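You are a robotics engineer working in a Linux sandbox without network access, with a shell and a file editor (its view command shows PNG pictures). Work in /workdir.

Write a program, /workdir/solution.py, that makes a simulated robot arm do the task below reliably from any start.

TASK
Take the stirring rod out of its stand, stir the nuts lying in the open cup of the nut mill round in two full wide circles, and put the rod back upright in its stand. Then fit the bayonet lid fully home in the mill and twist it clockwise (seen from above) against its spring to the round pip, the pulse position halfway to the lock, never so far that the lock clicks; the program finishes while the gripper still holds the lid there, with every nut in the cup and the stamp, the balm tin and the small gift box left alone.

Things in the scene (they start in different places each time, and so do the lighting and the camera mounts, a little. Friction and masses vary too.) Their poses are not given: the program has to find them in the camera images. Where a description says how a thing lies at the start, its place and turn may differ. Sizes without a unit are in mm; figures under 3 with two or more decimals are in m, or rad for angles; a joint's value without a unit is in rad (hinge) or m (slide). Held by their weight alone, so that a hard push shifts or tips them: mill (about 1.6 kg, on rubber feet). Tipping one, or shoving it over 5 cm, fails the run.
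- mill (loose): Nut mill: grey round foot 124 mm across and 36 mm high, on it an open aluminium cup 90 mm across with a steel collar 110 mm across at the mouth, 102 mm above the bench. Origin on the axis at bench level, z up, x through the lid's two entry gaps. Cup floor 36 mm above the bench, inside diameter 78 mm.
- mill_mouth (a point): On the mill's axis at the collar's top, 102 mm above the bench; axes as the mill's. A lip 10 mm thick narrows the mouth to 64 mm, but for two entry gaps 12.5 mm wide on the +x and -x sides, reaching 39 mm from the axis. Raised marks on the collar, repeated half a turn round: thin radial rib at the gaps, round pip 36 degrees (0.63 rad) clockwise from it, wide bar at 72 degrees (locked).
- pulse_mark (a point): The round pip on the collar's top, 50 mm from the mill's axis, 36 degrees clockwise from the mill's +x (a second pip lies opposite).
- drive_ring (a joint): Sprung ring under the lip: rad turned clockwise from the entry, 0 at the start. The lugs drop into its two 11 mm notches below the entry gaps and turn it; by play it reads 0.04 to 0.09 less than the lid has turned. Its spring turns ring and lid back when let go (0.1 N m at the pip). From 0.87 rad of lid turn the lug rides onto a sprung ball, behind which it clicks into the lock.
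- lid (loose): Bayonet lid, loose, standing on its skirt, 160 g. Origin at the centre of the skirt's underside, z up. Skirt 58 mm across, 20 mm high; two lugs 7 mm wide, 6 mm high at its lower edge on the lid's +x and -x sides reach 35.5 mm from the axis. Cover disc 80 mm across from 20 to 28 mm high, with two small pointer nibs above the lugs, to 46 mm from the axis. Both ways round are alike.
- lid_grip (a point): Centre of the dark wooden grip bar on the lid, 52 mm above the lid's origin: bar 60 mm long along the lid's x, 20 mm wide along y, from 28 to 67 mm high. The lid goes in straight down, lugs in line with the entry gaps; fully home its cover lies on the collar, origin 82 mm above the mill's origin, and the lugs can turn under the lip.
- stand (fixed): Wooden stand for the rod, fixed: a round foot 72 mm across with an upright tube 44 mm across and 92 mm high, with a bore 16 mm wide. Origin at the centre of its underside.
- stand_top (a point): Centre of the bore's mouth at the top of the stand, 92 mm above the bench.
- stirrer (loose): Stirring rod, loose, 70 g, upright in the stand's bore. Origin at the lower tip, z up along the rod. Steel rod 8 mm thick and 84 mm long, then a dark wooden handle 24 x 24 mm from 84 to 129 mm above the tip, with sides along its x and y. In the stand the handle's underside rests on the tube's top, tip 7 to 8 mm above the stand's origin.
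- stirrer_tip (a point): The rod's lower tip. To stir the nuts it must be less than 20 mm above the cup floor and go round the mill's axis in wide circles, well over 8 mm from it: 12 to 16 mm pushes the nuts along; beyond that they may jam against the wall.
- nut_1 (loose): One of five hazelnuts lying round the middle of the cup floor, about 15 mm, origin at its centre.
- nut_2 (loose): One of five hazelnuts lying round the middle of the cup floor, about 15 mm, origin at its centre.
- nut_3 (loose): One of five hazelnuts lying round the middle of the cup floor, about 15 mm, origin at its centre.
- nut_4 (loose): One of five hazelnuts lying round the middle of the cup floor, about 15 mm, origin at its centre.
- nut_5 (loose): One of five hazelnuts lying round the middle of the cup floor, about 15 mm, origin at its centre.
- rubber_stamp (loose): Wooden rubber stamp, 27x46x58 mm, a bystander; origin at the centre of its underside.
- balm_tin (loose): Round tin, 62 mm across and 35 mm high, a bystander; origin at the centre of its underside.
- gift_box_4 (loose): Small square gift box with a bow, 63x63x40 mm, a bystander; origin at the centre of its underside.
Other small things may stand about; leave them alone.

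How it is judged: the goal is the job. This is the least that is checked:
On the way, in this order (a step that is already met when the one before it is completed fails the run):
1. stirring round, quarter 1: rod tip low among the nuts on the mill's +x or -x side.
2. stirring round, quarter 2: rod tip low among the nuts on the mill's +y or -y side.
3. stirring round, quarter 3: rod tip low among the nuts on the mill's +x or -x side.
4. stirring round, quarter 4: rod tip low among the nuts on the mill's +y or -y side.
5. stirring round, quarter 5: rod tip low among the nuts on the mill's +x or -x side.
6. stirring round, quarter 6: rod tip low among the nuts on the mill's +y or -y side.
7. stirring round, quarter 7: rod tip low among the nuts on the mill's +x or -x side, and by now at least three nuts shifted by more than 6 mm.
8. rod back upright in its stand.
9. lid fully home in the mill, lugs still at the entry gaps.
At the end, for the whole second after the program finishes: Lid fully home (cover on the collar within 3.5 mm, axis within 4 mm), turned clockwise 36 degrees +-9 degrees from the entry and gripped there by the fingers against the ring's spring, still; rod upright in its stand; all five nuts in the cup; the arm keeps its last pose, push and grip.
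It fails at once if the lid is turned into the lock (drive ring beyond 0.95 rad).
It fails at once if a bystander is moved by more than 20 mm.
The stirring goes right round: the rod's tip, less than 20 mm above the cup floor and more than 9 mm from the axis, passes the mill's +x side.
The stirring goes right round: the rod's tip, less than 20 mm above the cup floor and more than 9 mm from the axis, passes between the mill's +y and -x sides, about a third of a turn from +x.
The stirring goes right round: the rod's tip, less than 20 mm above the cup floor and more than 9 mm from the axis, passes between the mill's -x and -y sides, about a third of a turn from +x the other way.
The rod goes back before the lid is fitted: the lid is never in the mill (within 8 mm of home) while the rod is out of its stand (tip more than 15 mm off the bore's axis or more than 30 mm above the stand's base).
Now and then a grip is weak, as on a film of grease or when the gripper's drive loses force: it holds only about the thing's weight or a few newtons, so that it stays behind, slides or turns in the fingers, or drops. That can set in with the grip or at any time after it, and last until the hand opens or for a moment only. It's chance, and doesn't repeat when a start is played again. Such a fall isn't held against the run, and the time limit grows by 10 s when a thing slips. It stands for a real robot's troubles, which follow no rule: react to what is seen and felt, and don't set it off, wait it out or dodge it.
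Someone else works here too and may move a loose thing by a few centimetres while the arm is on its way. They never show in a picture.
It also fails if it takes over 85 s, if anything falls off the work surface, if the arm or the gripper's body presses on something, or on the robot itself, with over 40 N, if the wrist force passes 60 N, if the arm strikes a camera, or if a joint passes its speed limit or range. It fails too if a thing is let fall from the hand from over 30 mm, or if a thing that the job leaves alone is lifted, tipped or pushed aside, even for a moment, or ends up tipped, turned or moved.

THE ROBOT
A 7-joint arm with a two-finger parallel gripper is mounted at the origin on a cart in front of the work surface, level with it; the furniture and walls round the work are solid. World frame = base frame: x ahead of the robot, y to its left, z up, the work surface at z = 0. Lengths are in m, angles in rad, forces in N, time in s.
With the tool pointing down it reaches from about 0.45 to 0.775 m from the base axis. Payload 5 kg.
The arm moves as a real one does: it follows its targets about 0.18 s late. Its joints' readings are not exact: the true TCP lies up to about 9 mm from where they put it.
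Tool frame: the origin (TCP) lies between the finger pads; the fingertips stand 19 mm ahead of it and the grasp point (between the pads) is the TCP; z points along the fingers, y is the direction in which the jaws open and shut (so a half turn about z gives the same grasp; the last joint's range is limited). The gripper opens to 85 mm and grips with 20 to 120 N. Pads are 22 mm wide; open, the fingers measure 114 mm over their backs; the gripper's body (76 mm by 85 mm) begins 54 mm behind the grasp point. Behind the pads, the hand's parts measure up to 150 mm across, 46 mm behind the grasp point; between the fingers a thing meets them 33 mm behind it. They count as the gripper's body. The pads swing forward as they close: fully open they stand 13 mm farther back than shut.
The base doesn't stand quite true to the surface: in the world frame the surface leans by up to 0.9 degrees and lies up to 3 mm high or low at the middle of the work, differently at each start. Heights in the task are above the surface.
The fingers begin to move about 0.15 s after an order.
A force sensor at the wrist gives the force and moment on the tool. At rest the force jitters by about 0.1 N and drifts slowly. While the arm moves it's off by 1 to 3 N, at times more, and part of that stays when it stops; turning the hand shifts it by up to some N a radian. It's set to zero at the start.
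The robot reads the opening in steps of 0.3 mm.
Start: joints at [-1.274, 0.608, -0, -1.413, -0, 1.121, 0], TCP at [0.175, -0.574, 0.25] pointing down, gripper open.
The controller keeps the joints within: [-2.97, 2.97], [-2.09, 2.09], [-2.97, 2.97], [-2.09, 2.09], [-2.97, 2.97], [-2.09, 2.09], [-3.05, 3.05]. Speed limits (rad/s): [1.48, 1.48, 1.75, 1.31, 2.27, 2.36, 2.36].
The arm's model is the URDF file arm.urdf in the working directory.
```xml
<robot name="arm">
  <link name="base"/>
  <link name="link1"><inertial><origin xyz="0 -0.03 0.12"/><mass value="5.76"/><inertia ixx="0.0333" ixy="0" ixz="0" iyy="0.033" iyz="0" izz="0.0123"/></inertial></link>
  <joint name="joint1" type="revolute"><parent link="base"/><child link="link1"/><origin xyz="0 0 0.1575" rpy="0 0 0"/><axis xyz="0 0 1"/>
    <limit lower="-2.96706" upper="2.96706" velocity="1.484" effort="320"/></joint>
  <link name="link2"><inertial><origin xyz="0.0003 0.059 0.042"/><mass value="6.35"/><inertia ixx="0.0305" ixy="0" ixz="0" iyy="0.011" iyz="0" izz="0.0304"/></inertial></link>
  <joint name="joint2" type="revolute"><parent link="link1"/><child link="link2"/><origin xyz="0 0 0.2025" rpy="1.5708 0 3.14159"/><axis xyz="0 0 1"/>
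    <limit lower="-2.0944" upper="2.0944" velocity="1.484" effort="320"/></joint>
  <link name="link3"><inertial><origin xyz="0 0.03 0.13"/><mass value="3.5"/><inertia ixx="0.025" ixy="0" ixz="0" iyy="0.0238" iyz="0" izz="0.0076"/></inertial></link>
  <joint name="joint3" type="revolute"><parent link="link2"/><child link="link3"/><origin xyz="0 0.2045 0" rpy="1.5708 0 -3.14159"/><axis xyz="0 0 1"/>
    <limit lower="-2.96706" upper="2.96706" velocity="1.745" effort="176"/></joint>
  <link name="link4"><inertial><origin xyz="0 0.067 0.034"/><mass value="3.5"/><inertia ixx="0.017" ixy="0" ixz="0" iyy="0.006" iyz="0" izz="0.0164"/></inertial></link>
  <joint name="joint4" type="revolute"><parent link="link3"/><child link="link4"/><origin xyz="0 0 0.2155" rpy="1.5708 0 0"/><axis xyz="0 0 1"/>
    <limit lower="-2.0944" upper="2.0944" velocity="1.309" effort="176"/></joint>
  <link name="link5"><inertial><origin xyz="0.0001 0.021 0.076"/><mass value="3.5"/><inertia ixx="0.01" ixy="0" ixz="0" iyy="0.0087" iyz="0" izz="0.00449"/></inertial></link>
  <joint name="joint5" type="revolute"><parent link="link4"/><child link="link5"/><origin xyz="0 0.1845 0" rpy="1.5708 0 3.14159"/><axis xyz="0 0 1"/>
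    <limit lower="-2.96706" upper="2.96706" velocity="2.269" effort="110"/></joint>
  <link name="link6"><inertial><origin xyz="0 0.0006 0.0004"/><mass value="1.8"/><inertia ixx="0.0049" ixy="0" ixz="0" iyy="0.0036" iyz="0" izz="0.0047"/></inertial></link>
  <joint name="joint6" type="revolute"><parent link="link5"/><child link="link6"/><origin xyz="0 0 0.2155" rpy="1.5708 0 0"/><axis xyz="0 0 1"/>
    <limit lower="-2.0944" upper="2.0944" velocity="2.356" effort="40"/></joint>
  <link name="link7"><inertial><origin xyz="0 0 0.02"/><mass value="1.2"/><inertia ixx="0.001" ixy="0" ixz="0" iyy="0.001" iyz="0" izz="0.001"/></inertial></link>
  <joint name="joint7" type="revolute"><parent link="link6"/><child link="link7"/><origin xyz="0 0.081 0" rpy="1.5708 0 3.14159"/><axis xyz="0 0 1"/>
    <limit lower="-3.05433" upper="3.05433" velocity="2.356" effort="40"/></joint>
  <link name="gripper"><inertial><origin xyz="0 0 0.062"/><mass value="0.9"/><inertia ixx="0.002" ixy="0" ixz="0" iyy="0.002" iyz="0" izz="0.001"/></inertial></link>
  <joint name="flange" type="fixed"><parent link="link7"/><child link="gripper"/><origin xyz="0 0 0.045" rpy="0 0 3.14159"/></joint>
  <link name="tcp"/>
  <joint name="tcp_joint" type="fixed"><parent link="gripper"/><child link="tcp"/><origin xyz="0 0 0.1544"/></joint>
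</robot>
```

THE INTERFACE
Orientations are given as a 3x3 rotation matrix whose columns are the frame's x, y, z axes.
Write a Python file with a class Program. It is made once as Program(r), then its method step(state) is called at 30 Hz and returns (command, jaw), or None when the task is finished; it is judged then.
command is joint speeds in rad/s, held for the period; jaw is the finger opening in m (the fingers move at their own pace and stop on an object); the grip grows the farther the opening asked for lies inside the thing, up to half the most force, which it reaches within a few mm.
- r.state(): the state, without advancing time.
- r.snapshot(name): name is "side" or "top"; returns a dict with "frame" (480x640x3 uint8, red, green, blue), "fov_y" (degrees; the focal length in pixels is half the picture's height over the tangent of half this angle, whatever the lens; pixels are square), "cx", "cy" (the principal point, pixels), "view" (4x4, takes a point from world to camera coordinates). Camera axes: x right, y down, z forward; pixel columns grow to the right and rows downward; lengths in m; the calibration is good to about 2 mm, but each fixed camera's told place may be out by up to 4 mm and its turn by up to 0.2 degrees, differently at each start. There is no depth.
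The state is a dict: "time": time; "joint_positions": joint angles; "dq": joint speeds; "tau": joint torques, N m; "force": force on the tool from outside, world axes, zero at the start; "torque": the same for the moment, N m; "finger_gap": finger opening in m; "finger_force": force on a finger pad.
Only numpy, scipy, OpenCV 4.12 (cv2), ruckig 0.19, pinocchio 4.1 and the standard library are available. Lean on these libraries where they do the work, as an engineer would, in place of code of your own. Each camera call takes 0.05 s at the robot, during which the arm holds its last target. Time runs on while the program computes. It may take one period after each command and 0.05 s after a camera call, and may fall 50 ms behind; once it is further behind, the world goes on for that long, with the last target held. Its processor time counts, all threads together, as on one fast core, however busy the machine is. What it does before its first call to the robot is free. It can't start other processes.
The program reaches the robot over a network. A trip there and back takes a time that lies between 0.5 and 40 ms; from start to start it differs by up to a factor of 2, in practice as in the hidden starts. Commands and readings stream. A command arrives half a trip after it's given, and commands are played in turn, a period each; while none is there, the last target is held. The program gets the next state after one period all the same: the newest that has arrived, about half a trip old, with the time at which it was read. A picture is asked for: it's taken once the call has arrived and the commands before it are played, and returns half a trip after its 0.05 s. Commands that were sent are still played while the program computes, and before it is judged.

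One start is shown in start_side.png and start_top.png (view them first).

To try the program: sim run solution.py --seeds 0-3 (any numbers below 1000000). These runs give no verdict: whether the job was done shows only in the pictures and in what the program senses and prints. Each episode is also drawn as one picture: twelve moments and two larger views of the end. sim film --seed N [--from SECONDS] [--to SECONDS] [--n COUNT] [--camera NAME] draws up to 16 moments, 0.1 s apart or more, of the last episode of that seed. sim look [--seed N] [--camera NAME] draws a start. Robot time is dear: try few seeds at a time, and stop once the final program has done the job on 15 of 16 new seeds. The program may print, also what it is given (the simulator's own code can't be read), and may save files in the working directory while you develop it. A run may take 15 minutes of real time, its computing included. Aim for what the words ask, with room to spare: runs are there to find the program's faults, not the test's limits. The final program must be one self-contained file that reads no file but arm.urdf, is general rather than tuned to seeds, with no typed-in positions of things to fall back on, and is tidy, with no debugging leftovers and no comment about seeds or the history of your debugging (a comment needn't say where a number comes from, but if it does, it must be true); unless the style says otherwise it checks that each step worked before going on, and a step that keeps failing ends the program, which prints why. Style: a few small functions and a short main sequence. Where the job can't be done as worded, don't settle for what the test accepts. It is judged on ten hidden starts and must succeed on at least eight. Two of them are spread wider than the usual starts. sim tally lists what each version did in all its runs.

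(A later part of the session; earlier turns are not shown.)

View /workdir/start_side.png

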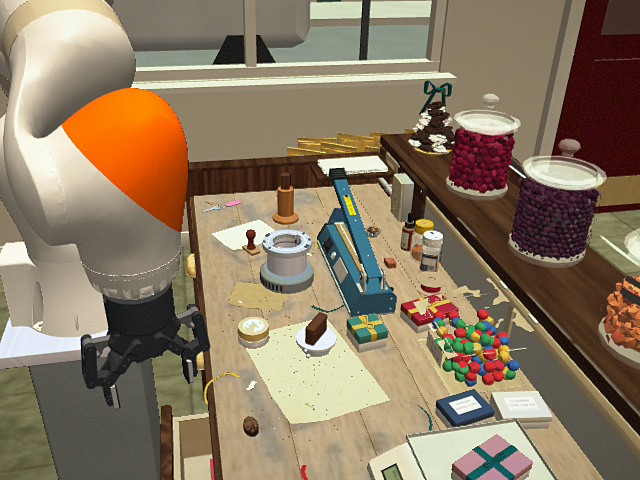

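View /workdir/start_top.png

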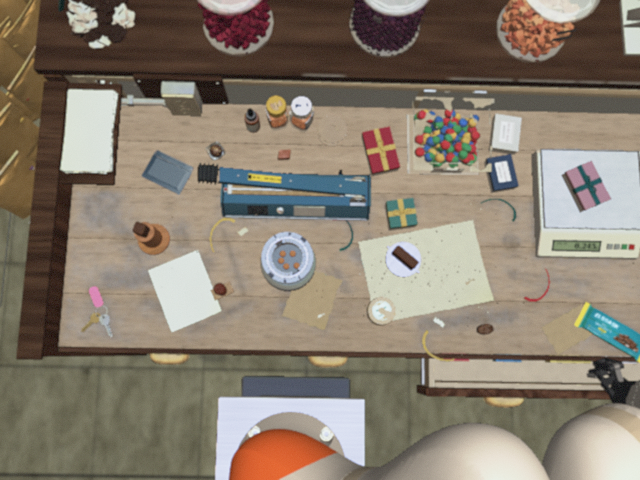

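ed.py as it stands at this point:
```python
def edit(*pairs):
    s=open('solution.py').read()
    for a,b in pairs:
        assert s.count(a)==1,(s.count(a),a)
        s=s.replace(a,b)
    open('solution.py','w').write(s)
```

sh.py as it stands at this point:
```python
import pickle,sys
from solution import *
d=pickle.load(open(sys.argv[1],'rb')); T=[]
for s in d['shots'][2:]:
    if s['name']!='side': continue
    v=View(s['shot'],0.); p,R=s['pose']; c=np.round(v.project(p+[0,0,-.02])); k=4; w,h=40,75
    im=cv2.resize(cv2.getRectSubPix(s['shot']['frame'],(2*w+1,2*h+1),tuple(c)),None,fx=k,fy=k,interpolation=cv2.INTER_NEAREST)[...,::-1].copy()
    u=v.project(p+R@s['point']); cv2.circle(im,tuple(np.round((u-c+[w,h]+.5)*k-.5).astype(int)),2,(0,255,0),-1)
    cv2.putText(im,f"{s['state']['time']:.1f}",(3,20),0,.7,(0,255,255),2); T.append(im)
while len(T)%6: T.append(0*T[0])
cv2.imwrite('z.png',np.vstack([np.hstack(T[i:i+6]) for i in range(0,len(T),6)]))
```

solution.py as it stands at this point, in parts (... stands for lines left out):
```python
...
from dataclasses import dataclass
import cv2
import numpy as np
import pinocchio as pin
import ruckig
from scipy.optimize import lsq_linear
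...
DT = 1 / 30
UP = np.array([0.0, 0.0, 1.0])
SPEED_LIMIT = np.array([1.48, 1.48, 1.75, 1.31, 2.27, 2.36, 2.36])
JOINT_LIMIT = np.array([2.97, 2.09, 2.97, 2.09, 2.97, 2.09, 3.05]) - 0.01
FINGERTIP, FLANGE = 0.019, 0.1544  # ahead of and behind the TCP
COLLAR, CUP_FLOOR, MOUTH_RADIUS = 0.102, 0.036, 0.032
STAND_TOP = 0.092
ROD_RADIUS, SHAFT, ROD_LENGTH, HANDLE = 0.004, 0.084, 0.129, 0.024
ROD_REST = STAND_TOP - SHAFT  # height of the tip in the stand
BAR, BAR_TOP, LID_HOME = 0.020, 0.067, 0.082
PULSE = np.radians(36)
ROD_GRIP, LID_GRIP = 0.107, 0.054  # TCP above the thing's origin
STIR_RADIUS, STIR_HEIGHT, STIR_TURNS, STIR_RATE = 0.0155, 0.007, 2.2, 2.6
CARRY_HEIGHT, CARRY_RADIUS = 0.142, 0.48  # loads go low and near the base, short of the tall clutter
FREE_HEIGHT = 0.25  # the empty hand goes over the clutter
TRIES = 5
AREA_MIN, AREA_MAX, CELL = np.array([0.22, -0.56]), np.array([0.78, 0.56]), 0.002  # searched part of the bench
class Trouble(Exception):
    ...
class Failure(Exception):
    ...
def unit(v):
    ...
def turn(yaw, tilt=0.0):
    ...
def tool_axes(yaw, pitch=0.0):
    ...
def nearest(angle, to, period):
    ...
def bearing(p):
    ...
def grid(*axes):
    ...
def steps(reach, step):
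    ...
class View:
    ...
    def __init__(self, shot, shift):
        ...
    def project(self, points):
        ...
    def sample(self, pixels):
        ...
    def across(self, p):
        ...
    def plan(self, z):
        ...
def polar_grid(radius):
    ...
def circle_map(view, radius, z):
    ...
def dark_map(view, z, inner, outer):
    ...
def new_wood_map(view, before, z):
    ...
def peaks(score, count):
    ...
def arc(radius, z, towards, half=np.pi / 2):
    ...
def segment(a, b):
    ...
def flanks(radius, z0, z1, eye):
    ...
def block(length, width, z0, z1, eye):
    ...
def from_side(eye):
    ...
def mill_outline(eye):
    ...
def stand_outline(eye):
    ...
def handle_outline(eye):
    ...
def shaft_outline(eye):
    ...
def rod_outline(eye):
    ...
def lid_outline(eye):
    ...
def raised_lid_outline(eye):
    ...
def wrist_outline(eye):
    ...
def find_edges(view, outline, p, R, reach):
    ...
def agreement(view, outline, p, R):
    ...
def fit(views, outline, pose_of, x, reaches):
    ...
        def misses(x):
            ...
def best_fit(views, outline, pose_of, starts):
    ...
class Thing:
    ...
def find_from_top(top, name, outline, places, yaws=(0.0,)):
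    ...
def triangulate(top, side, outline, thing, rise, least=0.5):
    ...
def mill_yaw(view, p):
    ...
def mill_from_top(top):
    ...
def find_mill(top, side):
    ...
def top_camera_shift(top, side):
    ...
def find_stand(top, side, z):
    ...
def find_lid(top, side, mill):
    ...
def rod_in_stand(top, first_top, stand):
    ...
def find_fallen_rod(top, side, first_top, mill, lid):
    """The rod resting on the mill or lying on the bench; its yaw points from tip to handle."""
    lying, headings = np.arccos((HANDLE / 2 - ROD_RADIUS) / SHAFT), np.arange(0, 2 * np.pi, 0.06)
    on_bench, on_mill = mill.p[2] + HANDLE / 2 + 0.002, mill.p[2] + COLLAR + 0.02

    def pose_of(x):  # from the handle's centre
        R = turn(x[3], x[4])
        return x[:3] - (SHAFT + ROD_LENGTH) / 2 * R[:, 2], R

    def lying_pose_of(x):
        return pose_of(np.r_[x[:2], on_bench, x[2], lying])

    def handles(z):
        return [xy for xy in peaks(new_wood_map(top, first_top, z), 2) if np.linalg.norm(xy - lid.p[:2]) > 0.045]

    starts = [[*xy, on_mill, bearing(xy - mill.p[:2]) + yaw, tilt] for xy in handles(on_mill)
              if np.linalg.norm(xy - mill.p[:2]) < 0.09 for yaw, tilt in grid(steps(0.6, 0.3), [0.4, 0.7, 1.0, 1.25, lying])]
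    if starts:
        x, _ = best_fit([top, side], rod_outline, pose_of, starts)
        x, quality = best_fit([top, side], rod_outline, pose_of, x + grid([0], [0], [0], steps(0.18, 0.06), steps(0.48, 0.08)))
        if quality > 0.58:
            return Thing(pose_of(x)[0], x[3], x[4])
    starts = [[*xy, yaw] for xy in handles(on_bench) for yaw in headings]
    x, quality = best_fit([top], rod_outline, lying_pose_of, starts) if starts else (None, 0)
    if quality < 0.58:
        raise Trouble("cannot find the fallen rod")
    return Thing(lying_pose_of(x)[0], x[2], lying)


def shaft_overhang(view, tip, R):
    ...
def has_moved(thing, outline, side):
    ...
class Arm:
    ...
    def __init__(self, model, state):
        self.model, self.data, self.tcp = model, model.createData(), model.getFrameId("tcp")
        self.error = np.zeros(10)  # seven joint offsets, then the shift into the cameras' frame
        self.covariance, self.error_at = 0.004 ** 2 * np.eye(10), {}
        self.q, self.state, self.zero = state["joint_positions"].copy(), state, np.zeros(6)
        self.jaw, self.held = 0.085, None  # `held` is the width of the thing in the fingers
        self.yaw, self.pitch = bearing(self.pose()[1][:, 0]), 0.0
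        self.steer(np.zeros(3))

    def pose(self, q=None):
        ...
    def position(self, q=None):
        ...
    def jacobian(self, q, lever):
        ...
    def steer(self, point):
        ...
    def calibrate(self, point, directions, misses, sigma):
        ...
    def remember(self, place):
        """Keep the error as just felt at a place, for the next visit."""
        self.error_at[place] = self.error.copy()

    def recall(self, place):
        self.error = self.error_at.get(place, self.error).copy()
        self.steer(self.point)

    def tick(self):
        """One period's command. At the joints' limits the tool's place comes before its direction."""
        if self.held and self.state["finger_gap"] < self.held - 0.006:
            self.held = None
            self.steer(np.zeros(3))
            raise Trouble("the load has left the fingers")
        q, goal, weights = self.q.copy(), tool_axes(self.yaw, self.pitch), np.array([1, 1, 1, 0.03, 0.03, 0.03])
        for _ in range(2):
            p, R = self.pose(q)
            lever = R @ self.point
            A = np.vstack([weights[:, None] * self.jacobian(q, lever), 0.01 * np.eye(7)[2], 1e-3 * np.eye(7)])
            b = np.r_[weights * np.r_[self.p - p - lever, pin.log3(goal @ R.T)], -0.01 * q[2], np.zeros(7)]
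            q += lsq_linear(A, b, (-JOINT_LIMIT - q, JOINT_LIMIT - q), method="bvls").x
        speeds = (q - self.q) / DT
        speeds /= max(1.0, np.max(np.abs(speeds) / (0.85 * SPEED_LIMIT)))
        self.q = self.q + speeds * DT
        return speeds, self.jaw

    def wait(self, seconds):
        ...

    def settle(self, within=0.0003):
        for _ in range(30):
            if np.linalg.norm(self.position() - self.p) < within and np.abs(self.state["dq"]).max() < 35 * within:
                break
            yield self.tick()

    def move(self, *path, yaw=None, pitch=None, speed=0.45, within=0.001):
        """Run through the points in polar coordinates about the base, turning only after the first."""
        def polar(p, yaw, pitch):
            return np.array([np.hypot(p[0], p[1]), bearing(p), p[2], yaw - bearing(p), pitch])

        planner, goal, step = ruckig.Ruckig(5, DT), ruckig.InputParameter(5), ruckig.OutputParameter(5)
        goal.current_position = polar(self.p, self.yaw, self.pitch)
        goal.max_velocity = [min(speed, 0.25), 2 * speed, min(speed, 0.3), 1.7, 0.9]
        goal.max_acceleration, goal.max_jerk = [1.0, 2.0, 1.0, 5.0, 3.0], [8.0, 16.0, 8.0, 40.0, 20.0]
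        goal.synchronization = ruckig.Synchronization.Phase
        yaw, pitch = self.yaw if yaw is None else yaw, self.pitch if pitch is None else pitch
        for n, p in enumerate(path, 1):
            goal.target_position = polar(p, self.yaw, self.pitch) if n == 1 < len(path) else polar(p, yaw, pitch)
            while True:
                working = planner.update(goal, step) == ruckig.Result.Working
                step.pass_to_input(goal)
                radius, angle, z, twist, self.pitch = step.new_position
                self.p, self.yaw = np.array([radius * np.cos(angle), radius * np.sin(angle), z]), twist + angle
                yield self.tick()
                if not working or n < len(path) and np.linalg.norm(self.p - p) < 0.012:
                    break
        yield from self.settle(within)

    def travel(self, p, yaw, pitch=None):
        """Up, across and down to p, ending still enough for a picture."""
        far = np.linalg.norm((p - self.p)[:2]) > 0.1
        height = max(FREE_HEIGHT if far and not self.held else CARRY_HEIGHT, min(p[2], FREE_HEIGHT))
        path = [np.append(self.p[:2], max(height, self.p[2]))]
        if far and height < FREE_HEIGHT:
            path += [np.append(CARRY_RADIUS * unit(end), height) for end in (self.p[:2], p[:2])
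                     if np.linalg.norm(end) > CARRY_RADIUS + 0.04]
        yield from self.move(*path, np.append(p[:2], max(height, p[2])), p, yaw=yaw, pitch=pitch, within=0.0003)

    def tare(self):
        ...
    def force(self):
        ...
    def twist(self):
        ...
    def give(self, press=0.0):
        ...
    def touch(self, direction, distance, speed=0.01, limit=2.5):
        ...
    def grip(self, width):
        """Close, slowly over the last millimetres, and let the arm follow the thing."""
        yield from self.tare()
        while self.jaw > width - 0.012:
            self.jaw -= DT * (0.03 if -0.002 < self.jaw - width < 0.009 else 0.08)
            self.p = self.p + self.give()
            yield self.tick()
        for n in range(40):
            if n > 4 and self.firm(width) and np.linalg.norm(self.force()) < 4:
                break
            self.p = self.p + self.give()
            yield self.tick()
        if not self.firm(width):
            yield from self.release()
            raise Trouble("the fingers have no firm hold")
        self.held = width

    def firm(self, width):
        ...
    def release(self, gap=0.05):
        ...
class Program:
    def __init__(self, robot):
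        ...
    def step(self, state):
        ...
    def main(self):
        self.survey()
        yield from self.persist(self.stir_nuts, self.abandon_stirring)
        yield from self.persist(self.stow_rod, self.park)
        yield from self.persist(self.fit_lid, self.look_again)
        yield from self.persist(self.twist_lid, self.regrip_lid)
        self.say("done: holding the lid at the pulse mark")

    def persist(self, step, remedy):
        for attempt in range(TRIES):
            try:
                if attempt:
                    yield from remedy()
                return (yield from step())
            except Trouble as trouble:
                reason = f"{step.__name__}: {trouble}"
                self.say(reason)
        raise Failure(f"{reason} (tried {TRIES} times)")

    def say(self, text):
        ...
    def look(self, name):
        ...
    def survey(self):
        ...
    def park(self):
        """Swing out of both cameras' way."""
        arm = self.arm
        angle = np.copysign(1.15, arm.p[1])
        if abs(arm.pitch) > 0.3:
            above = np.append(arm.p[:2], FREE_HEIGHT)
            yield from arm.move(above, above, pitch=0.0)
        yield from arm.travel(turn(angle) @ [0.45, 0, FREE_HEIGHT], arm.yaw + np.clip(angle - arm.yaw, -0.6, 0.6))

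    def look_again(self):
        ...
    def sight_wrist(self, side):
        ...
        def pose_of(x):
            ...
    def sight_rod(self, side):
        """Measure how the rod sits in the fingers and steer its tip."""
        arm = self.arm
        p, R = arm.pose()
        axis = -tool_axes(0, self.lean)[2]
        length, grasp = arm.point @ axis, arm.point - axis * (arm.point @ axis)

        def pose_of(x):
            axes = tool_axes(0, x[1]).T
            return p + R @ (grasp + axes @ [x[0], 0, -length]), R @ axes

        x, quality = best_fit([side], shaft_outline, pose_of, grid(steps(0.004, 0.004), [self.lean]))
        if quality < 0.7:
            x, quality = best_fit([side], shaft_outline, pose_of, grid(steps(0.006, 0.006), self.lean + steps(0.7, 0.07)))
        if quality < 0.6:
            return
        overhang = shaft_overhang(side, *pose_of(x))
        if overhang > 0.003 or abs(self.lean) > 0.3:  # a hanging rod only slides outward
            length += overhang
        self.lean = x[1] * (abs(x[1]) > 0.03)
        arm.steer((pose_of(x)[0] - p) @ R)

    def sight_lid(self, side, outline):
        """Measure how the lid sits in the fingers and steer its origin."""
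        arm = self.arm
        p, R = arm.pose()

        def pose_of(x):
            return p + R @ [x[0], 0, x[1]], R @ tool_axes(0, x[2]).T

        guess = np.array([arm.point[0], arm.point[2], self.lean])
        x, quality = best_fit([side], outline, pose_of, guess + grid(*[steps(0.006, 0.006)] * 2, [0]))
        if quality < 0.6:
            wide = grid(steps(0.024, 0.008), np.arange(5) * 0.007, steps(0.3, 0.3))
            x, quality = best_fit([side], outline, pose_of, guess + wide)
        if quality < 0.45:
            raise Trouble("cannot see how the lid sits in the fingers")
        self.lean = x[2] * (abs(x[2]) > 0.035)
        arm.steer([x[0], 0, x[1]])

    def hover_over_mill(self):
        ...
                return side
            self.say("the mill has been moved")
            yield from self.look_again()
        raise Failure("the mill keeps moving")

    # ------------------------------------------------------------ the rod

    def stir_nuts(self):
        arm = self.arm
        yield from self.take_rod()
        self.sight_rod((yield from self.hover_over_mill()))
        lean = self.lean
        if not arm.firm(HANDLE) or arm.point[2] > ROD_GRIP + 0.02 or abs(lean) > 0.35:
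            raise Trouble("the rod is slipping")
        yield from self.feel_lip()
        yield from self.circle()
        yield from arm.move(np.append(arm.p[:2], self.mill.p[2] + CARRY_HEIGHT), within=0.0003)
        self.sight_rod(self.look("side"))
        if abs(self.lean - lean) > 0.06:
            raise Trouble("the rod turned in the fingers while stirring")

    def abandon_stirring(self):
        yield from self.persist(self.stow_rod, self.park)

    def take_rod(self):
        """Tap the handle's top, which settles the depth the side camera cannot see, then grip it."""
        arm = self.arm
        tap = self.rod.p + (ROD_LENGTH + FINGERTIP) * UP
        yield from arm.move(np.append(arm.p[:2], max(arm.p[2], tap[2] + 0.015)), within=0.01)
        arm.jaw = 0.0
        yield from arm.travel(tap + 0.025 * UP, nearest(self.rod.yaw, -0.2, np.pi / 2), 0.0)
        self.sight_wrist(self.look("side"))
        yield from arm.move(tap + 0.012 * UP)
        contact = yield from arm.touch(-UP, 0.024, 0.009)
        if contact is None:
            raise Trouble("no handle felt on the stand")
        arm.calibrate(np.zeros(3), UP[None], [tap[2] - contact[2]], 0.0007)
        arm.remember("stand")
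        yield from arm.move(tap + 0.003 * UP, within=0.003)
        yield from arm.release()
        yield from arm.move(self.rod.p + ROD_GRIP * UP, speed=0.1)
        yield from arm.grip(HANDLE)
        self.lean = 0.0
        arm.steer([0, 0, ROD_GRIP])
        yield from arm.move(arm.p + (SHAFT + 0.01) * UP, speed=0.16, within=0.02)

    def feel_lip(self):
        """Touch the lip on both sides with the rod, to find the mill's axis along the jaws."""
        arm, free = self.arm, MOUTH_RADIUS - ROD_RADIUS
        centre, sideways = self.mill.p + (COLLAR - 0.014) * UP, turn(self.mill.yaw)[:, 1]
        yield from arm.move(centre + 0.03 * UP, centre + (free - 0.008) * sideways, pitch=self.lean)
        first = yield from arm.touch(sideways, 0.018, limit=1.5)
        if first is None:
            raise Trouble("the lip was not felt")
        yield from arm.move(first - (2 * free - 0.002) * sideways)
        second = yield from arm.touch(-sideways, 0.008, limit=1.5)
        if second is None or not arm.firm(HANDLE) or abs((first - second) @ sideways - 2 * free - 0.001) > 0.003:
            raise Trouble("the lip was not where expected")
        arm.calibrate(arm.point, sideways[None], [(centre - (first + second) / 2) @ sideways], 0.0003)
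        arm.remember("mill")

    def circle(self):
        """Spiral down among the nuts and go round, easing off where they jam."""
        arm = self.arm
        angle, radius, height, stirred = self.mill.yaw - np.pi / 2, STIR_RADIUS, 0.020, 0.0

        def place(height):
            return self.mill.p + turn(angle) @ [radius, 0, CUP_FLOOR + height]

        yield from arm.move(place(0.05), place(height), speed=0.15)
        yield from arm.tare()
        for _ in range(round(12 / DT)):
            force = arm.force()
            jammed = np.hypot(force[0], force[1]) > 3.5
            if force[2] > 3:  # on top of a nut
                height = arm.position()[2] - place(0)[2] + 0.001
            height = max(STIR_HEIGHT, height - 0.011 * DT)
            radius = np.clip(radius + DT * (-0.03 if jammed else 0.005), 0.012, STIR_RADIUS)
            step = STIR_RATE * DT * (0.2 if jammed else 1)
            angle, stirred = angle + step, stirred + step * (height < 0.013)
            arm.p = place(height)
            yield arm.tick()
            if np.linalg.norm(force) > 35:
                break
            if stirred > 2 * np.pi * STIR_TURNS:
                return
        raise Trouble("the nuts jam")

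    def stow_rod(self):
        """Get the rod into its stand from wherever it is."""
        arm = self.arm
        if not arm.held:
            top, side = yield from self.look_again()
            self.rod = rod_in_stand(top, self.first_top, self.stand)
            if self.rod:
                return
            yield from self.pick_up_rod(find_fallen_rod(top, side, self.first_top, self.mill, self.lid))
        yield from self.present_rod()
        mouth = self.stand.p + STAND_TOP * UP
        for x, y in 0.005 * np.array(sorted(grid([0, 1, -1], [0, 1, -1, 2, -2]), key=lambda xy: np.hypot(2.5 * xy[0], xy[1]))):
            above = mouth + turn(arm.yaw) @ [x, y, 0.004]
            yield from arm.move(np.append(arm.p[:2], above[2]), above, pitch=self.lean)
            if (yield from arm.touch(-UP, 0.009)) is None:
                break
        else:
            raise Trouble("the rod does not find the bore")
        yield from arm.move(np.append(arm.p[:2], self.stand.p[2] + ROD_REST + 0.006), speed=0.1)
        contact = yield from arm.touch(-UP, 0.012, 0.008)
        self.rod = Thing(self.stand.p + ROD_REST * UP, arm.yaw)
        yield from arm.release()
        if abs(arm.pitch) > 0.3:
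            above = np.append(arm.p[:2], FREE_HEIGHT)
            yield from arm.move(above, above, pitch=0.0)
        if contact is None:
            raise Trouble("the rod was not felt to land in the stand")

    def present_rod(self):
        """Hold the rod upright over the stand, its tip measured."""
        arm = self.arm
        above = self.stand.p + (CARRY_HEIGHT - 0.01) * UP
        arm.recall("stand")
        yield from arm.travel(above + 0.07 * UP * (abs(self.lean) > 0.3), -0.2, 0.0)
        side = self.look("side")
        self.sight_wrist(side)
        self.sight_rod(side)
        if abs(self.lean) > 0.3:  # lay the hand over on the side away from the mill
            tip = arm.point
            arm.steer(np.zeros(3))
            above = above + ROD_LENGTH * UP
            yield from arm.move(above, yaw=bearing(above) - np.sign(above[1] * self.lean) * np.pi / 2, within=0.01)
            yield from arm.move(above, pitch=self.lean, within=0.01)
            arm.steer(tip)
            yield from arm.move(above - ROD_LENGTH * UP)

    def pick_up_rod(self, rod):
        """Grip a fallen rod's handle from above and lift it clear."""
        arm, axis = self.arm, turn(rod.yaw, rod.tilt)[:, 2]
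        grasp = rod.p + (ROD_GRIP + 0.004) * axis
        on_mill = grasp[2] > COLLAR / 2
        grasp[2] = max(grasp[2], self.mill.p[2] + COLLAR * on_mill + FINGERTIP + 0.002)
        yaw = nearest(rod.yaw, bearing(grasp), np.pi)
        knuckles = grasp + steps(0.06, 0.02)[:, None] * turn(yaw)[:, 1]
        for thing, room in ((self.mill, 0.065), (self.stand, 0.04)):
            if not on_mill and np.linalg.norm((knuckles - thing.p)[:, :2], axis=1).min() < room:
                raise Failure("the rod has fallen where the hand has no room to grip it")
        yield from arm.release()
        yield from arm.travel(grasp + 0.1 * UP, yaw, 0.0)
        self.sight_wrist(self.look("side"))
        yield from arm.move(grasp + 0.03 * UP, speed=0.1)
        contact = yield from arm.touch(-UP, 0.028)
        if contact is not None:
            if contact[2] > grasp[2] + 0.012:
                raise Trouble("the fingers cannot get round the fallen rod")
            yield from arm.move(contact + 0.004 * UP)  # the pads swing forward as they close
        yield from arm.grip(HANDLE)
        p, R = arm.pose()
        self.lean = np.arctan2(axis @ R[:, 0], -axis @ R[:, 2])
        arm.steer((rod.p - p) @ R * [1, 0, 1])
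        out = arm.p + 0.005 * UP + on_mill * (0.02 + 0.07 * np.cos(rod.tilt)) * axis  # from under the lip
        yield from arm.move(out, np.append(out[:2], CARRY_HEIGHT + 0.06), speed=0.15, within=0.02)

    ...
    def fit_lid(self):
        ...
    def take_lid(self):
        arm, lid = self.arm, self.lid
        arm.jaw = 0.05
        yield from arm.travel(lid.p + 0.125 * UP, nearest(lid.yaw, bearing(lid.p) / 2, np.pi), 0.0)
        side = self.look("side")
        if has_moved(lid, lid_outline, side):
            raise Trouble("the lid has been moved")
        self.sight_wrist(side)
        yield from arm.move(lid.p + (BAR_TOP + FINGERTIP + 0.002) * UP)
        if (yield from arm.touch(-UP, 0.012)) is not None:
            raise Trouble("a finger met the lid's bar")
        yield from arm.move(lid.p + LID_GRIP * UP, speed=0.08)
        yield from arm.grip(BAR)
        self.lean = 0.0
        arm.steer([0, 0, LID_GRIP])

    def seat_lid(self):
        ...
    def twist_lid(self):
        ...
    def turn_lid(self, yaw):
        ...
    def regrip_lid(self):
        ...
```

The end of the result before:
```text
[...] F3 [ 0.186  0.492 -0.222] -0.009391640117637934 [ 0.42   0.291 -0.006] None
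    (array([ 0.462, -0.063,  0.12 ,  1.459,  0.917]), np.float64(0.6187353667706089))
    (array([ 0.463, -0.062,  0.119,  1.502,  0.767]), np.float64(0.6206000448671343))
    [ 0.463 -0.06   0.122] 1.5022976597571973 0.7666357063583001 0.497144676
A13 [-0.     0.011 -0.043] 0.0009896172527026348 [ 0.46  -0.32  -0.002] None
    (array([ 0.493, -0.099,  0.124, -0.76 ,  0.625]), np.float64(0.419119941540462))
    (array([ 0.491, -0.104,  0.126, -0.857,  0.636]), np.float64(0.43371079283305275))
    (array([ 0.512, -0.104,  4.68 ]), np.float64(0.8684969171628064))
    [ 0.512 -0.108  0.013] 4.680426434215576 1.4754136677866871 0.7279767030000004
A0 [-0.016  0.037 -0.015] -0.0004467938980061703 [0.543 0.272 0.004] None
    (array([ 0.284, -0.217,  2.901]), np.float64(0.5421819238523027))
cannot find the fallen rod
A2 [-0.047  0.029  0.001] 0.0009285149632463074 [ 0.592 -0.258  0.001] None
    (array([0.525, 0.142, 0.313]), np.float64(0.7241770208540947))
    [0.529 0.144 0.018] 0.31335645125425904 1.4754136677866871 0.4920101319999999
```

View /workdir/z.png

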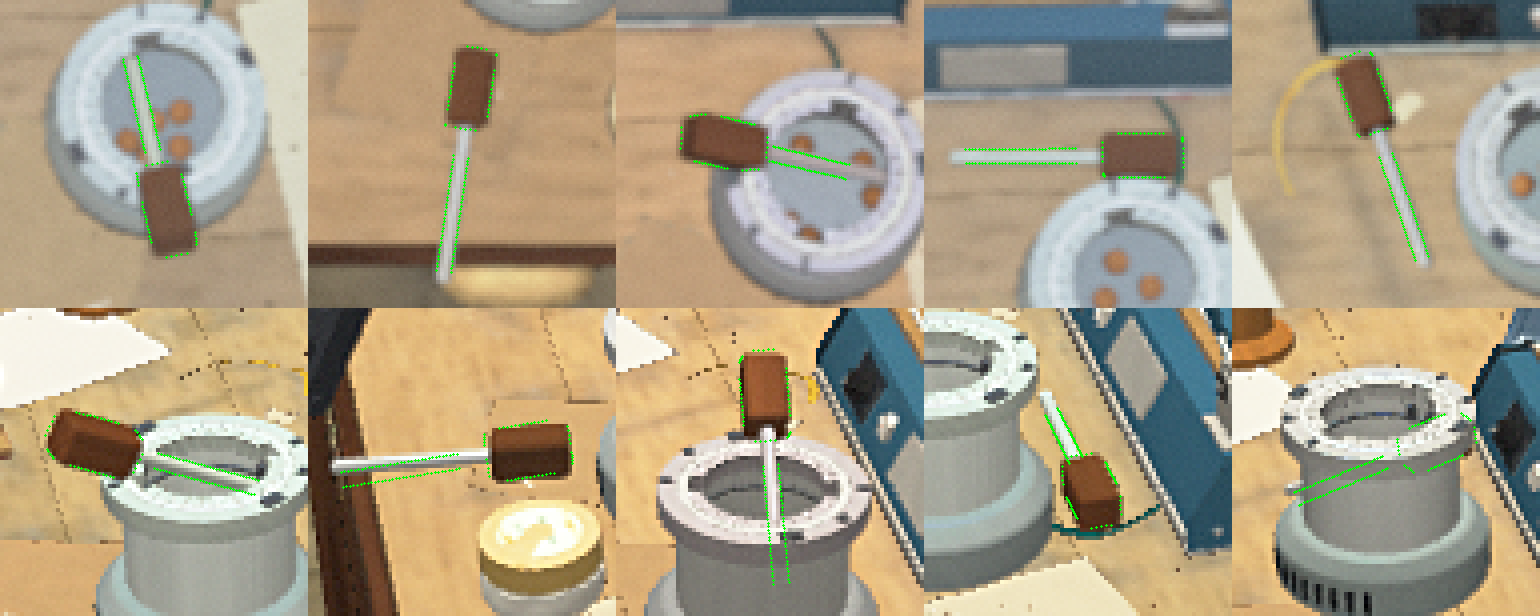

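```bash
cd /workdir; sed -i 's/quality < 0.58:/quality < 0.5:/; s/quality > 0.58:/quality > 0.55:/' solution.py
mk(){ (cat solution.py hook.py; echo "MODE='$1'"; cat drop.py) > dev$1.py; }; for m in A B F; do mk $m; done
sim run devB.py --seeds 13; sim run devA.py --seeds 0
```

```text
seed 13: stopped at 85.00 s: out of time (85.0 s, 1.24 s of it while the program computed)
  peaks (forces smoothed over 0.04 s; joint_speed as a share of its limit): {'wrist_N': 19.15, 'joint_speed': 0.78}; upsets: ['lid was moved 32 mm at 1.5 s']
  printed:
       [0.0] lid [-0.4 -1.2] q0.81
       [4.0] W [-5.4 -0.4] q0.87
       [6.2] hit 9.9 | MISS -2.1
       [12.8] W [0.  1.4] q0.81 | shaft [-2.9 23.7] q0.87 | over 0.5
       [15.0] hit 8.2
       [16.6] hit 3.5 | MISS 0.5
    DROP 18.6417
       [18.8] FORCE 0 gap 24.7
     19.6 s  stir_nuts: the load has left the fingers
       [22.1] lid [-0.3 -1.1] q0.81 | rod [  372.4   -93.5   123.5 -2889.9   983.5] q0.54 | rod [  372.9   -93.4   123.5 -2972.3  1059.4] q0.72
       [25.5] W [-0.7  0.9] q0.79
       [29.8] free
       [34.5] W [0.  0.9] q0.90 | shaft [    1.7 -1153.9] q0.53 | shaft [   -4.  -1147.3] q0.54
       [41.0] free
       [43.1] hit 3.9
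       [48.9] W [0.  0.3] q0.87
       [51.1] hit 11.0 | MISS -1.0
       [58.2] W [0.1 1. ] q0.82 | shaft [-5.2 29.8] q0.88 | over 1.0
       [60.5] hit 7.9
       [62.1] hit 3.6 | MISS 0.9
       [70.1] shaft [ 3.9 36. ] q0.93 | over 1.0
       [72.5] W [0.6 0.1] q0.93 | shaft [ 1.6 39. ] q0.78 | over 0.5
       [74.4] hit 4.3
       [76.0] free
       [78.2] hit 5.1
       [82.2] W [-0.1  1.4] q0.83
    file runs/r-121.pk
       [84.6] free
seed 13 drawn, picture: /workdir/pics/film_40_13.png
1 run
seed 0: stopped at 95.01 s: out of time (95.01 s, 1.12 s of it while the program computed)
  peaks (forces smoothed over 0.04 s; joint_speed as a share of its limit): {'wrist_N': 22.09, 'joint_speed': 0.74}
  printed:
       [0.0] lid [-1.   3.3] q0.89
       [2.6] W [-3.1  0.1] q0.80
       [4.6] hit 8.7 | MISS -3.3
    DROP 8.9667
       [9.1] FORCE 0 gap 24.7
      9.6 s  stir_nuts: the load has left the fingers
       [11.3] lid [-1.   3.3] q0.89 | rod [ 283.7 -218.  2840.6] q0.59
       [15.3] W [-0.1  2.7] q0.92
       [19.6] free
       [23.9] W [0.3 1. ] q0.81 | shaft [   -4.3 -1738.9] q0.97 | over 0.0
       [24.0] FORCE 11 gap 23.8
       [24.0] FORCE 64 gap 22.6
       [30.1] hit 1.4
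       [31.1] hit 1.4
       [32.3] hit 1.4
       [33.5] hit 1.4
       [34.7] hit 1.6
       [36.0] hit 2.9
       [37.1] hit 1.4
       [38.3] hit 1.9
       [39.4] hit 1.4
       [40.6] hit 1.6
       [41.7] hit 1.4
       [42.9] hit 1.4
       [44.0] hit 1.4
       [45.3] hit 1.6
     46.4 s  stow_rod: the rod does not find the bore
       [46.4] hit 1.4
       [53.4] W [0.4 1.1] q0.82 | shaft [    8.  -1642.7] q0.54 | shaft [   -1.9 -1647.1] q0.96 | over -2.5
       [60.2] free
       [62.0] hit 1.3
       [67.4] W [0.1 0.1] q0.79
       [69.7] hit 11.3 | MISS -0.7
       [75.6] W [-1.6 -0.8] q0.86 | shaft [-0.   8.7] q0.97 | over 1.0
       [78.2] hit 11.9
       [79.8] hit 3.3 | MISS -3.2
    file runs/r-186.pk
       [87.9] shaft [1.8 9.6] q0.91 | over -0.5
       [90.2] W [ 0.4 -0.7] q0.82 | shaft [-0.3  5. ] q0.93 | over -1.0
       [92.2] free
       [94.6] hit 6.4
seed 0 drawn, picture: /workdir/pics/film_41_0.png
1 run
```

```bash
cd /workdir; python - <<'E'
from ed import edit
s=open('solution.py').read()
a=s.index('    def stir_nuts'); b=s.index('    def feel_lip')
s=s[:a]+'''    def stir_nuts(self):
        arm = self.arm
        if not arm.held:
            yield from self.take_rod()
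        self.sight_rod((yield from self.hover_over_mill()))
        if not self.rod_secure():
            raise Trouble("the rod is loose in the fingers")
        lean = self.lean
        if "mill" not in arm.error_at:
            yield from self.feel_lip()
        yield from self.circle()
        yield from arm.move(np.append(arm.p[:2], self.mill.p[2] + CARRY_HEIGHT), within=0.0003)
        self.sight_rod(self.look("side"))
        if abs(self.lean - lean) > 0.06:
            raise Trouble("the rod turned in the fingers while stirring")

    def rod_secure(self):
        arm = self.arm
        return arm.held and arm.firm(HANDLE) and arm.point[2] < ROD_GRIP + 0.02 and abs(self.lean) < STEEP

    def secure_rod(self):
        """Put a loose or lost rod back in its stand, for a fresh grip."""
        yield from self.arm.wait(0.2)
        if not self.rod_secure():
            yield from self.persist(self.stow_rod)

    def take_rod(self):
        arm = self.arm
        over = self.rod.p + (ROD_LENGTH + FINGERTIP) * UP
        yaw = nearest(self.rod.yaw, FACING, np.pi / 2)
        if "stand" in arm.error_at:
            arm.recall("stand")
            yield from arm.travel(over + 0.008 * UP, yaw)
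        else:
            yield from self.tap_rod(over, yaw)
        yield from arm.release()
        yield from arm.move(self.rod.p + ROD_GRIP * UP, speed=0.1)
        yield from arm.grip(HANDLE)
        self.lean = 0.0
        arm.steer([0, 0, ROD_GRIP])
        yield from arm.move(arm.p + (SHAFT + 0.01) * UP, speed=0.16, within=0.02)

    def tap_rod(self, over, yaw):
        """Touch the handle's top with shut fingers, which settles the depth the side camera cannot see."""
        arm = self.arm
        arm.jaw = 0.0
        yield from arm.travel(over + 0.025 * UP, yaw)
        self.sight_wrist(self.look("side"))
        yield from arm.move(over + 0.012 * UP)
        contact = yield from arm.touch(-UP, 0.024, 0.009)
        if contact is None:
            raise Trouble("no handle felt on the stand")
        arm.calibrate(np.zeros(3), UP[None], [over[2] - contact[2]], 0.0007)
        arm.remember("stand")
        yield from arm.move(over + 0.003 * UP, within=0.003)

'''+s[b:]
a=s.index('        yield from self.present_rod()'); b=s.index('    def pick_up_rod')
s=s[:a]+'''        yield from self.present_rod()
        yield from self.enter_bore()
        margin = 0.03 if arm.slipped else 0.007
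        yield from arm.move(np.append(arm.p[:2], self.stand.p[2] + ROD_REST + margin), speed=0.1)
        contact = yield from arm.touch(-UP, margin + 0.006)
        self.rod = Thing(self.stand.p + ROD_REST * UP, arm.yaw)
        yield from arm.release()
        if contact is None:
            raise Trouble("the rod was not felt to land in the stand")

    def present_rod(self):
        """Hold the rod over the stand and measure its tip; lay the hand over if the rod lies across it."""
        arm, above = self.arm, self.stand.p + (CARRY_HEIGHT - 0.01) * UP
        arm.recall("stand")
        yield from arm.travel(above + 0.07 * UP * (abs(self.lean) > STEEP), FACING)
        side = self.look("side")
        self.sight_wrist(side)
        self.sight_rod(side)
        if abs(self.lean) > STEEP:
            tip, high = arm.point, above + ROD_LENGTH * UP
            arm.steer(np.zeros(3))
            away_from_mill = bearing(high) - np.sign((high - self.mill.p)[1] * self.lean) * np.pi / 2
            yield from arm.move(high, yaw=away_from_mill, within=0.03)
            yield from arm.move(high, pitch=self.lean, within=0.03)
            arm.steer(tip)
            yield from arm.move(above - 0.015 * UP, within=0.01)

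    def enter_bore(self):
        """Lower the tip into the stand's mouth, trying places round it if it lands on the rim."""
        arm = self.arm
        for x, y in 0.005 * np.array([(0, 0), (0, 1), (0, -1), (1, 0), (-1, 0), (0, 2), (0, -2)]):
            above = self.stand.p + turn(arm.yaw) @ [x, y, STAND_TOP + 0.004]
            yield from arm.move(np.append(arm.p[:2], above[2]), above, pitch=self.lean)
            if (yield from arm.touch(-UP, 0.009)) is None:
                return
            if arm.slipped:
                break
        raise Trouble("the rod does not find the bore")

'''+s[b:]
open('solution.py','w').write(s)
edit(
('self.persist(self.stir_nuts, self.abandon_stirring)','self.persist(self.stir_nuts, self.secure_rod)'),
('self.persist(self.stow_rod, self.park)','self.persist(self.stow_rod)'),
('def persist(self, step, remedy):\n','def persist(self, step, remedy=None):\n        """Run a step until it works, applying the remedy before each new try."""\n'),
('                if attempt:\n','                if attempt and remedy:\n'),
('''        if abs(arm.pitch) > 0.3:
            above = np.append(arm.p[:2], FREE_HEIGHT)
            yield from arm.move(above, above, pitch=0.0)
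        yield from arm.travel(turn''','''        yield from arm.travel(turn'''),
('''    def travel(self, p, yaw, pitch=None):
        """Up, across and down to p, ending still enough for a picture."""
''','''    def travel(self, p, yaw):
        """Up, across and down to p with the tool pointing down, ending still enough for a picture."""
        if abs(self.pitch) > STEEP:
            above = np.append(self.p[:2], FREE_HEIGHT - 0.03)
            yield from self.move(above, above, pitch=0.0, within=0.03)
'''),
('p, yaw=yaw, pitch=pitch, within=0.0003)','p, yaw=yaw, pitch=0.0, within=0.0003)'),
('grasp + 0.1 * UP, yaw, 0.0)','grasp + 0.1 * UP, yaw)'),
('np.pi), 0.0)\n','np.pi))\n'),
('abs(self.lean) > 0.3:  # a hanging','abs(self.lean) > STEEP:  # a hanging'),
('TRIES = 5\n','FACING = -0.2  # tool yaw that shows the side camera how a load sits between the pads\nSTEEP = 0.35  # a rod turned farther than this in the fingers needs the hand laid over\nTRIES = 5\n'),
('speed=0.45, within','speed=0.55, within'),
('''        self.yaw, self.pitch = bearing(self.pose()''','''        self.was_firm, self.slipped = False, False  # `slipped`: the squeeze has jumped since the load was measured
        self.yaw, self.pitch = bearing(self.pose()'''),
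('''        if self.held and self.state["finger_gap"] < self.held - 0.006:
            self.held = None
            self.steer(np.zeros(3))
            raise Trouble("the load has left the fingers")
''','''        if self.held:
            self.watch_load()
'''),
('''    def tick(self):''','''    def watch_load(self):
        self.slipped |= self.firm(self.held) != self.was_firm
        self.was_firm = self.firm(self.held)
        if self.state["finger_gap"] < self.held - 0.006:
            self.held = None
            self.steer(np.zeros(3))
            raise Trouble("the load has left the fingers")

    def tick(self):'''),
('        self.held = width\n','        self.held, self.was_firm, self.slipped = width, True, False\n'),
('''        if quality < 0.6:
            return
''','''        if quality < 0.5:  # lost against the background: the last measure stands
            return
        arm.slipped = False
'''),
('''        yield from arm.move(place(0.05), place(height), speed=0.15)
        yield from arm.tare()
        for _ in range(round(12 / DT)):
''','''        if not arm.slipped:
            yield from arm.move(place(0.06), place(height), pitch=self.lean, speed=0.15)
        yield from arm.tare()
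        for _ in range(round(12 / DT)):
            if arm.slipped:
                raise Trouble("the rod has slipped")
'''),
('''        if not arm.held:
            yield from self.take_rod()
        self.sight_rod''','''        if not arm.held:
            yield from self.take_rod()
        arm.recall("mill")
        self.sight_rod'''),
)
E
grep -n "slipped" solution.py; cp runs/r-121.pk runs/B13f.pk; python sh.py runs/B13f.pk
```

View /workdir/z.png

View /workdir/pics/film_41_0.png

```text
422:        self.was_firm, self.slipped = False, False  # `slipped`: the squeeze has jumped since the load was measured
463:        self.slipped |= self.firm(self.held) != self.was_firm
583:        self.held, self.was_firm, self.slipped = width, True, False
699:        arm.slipped = False
818:        if not arm.slipped:
822:            if arm.slipped:
823:                raise Trouble("the rod has slipped")
851:        margin = 0.03 if arm.slipped else 0.007
884:            if arm.slipped:
```

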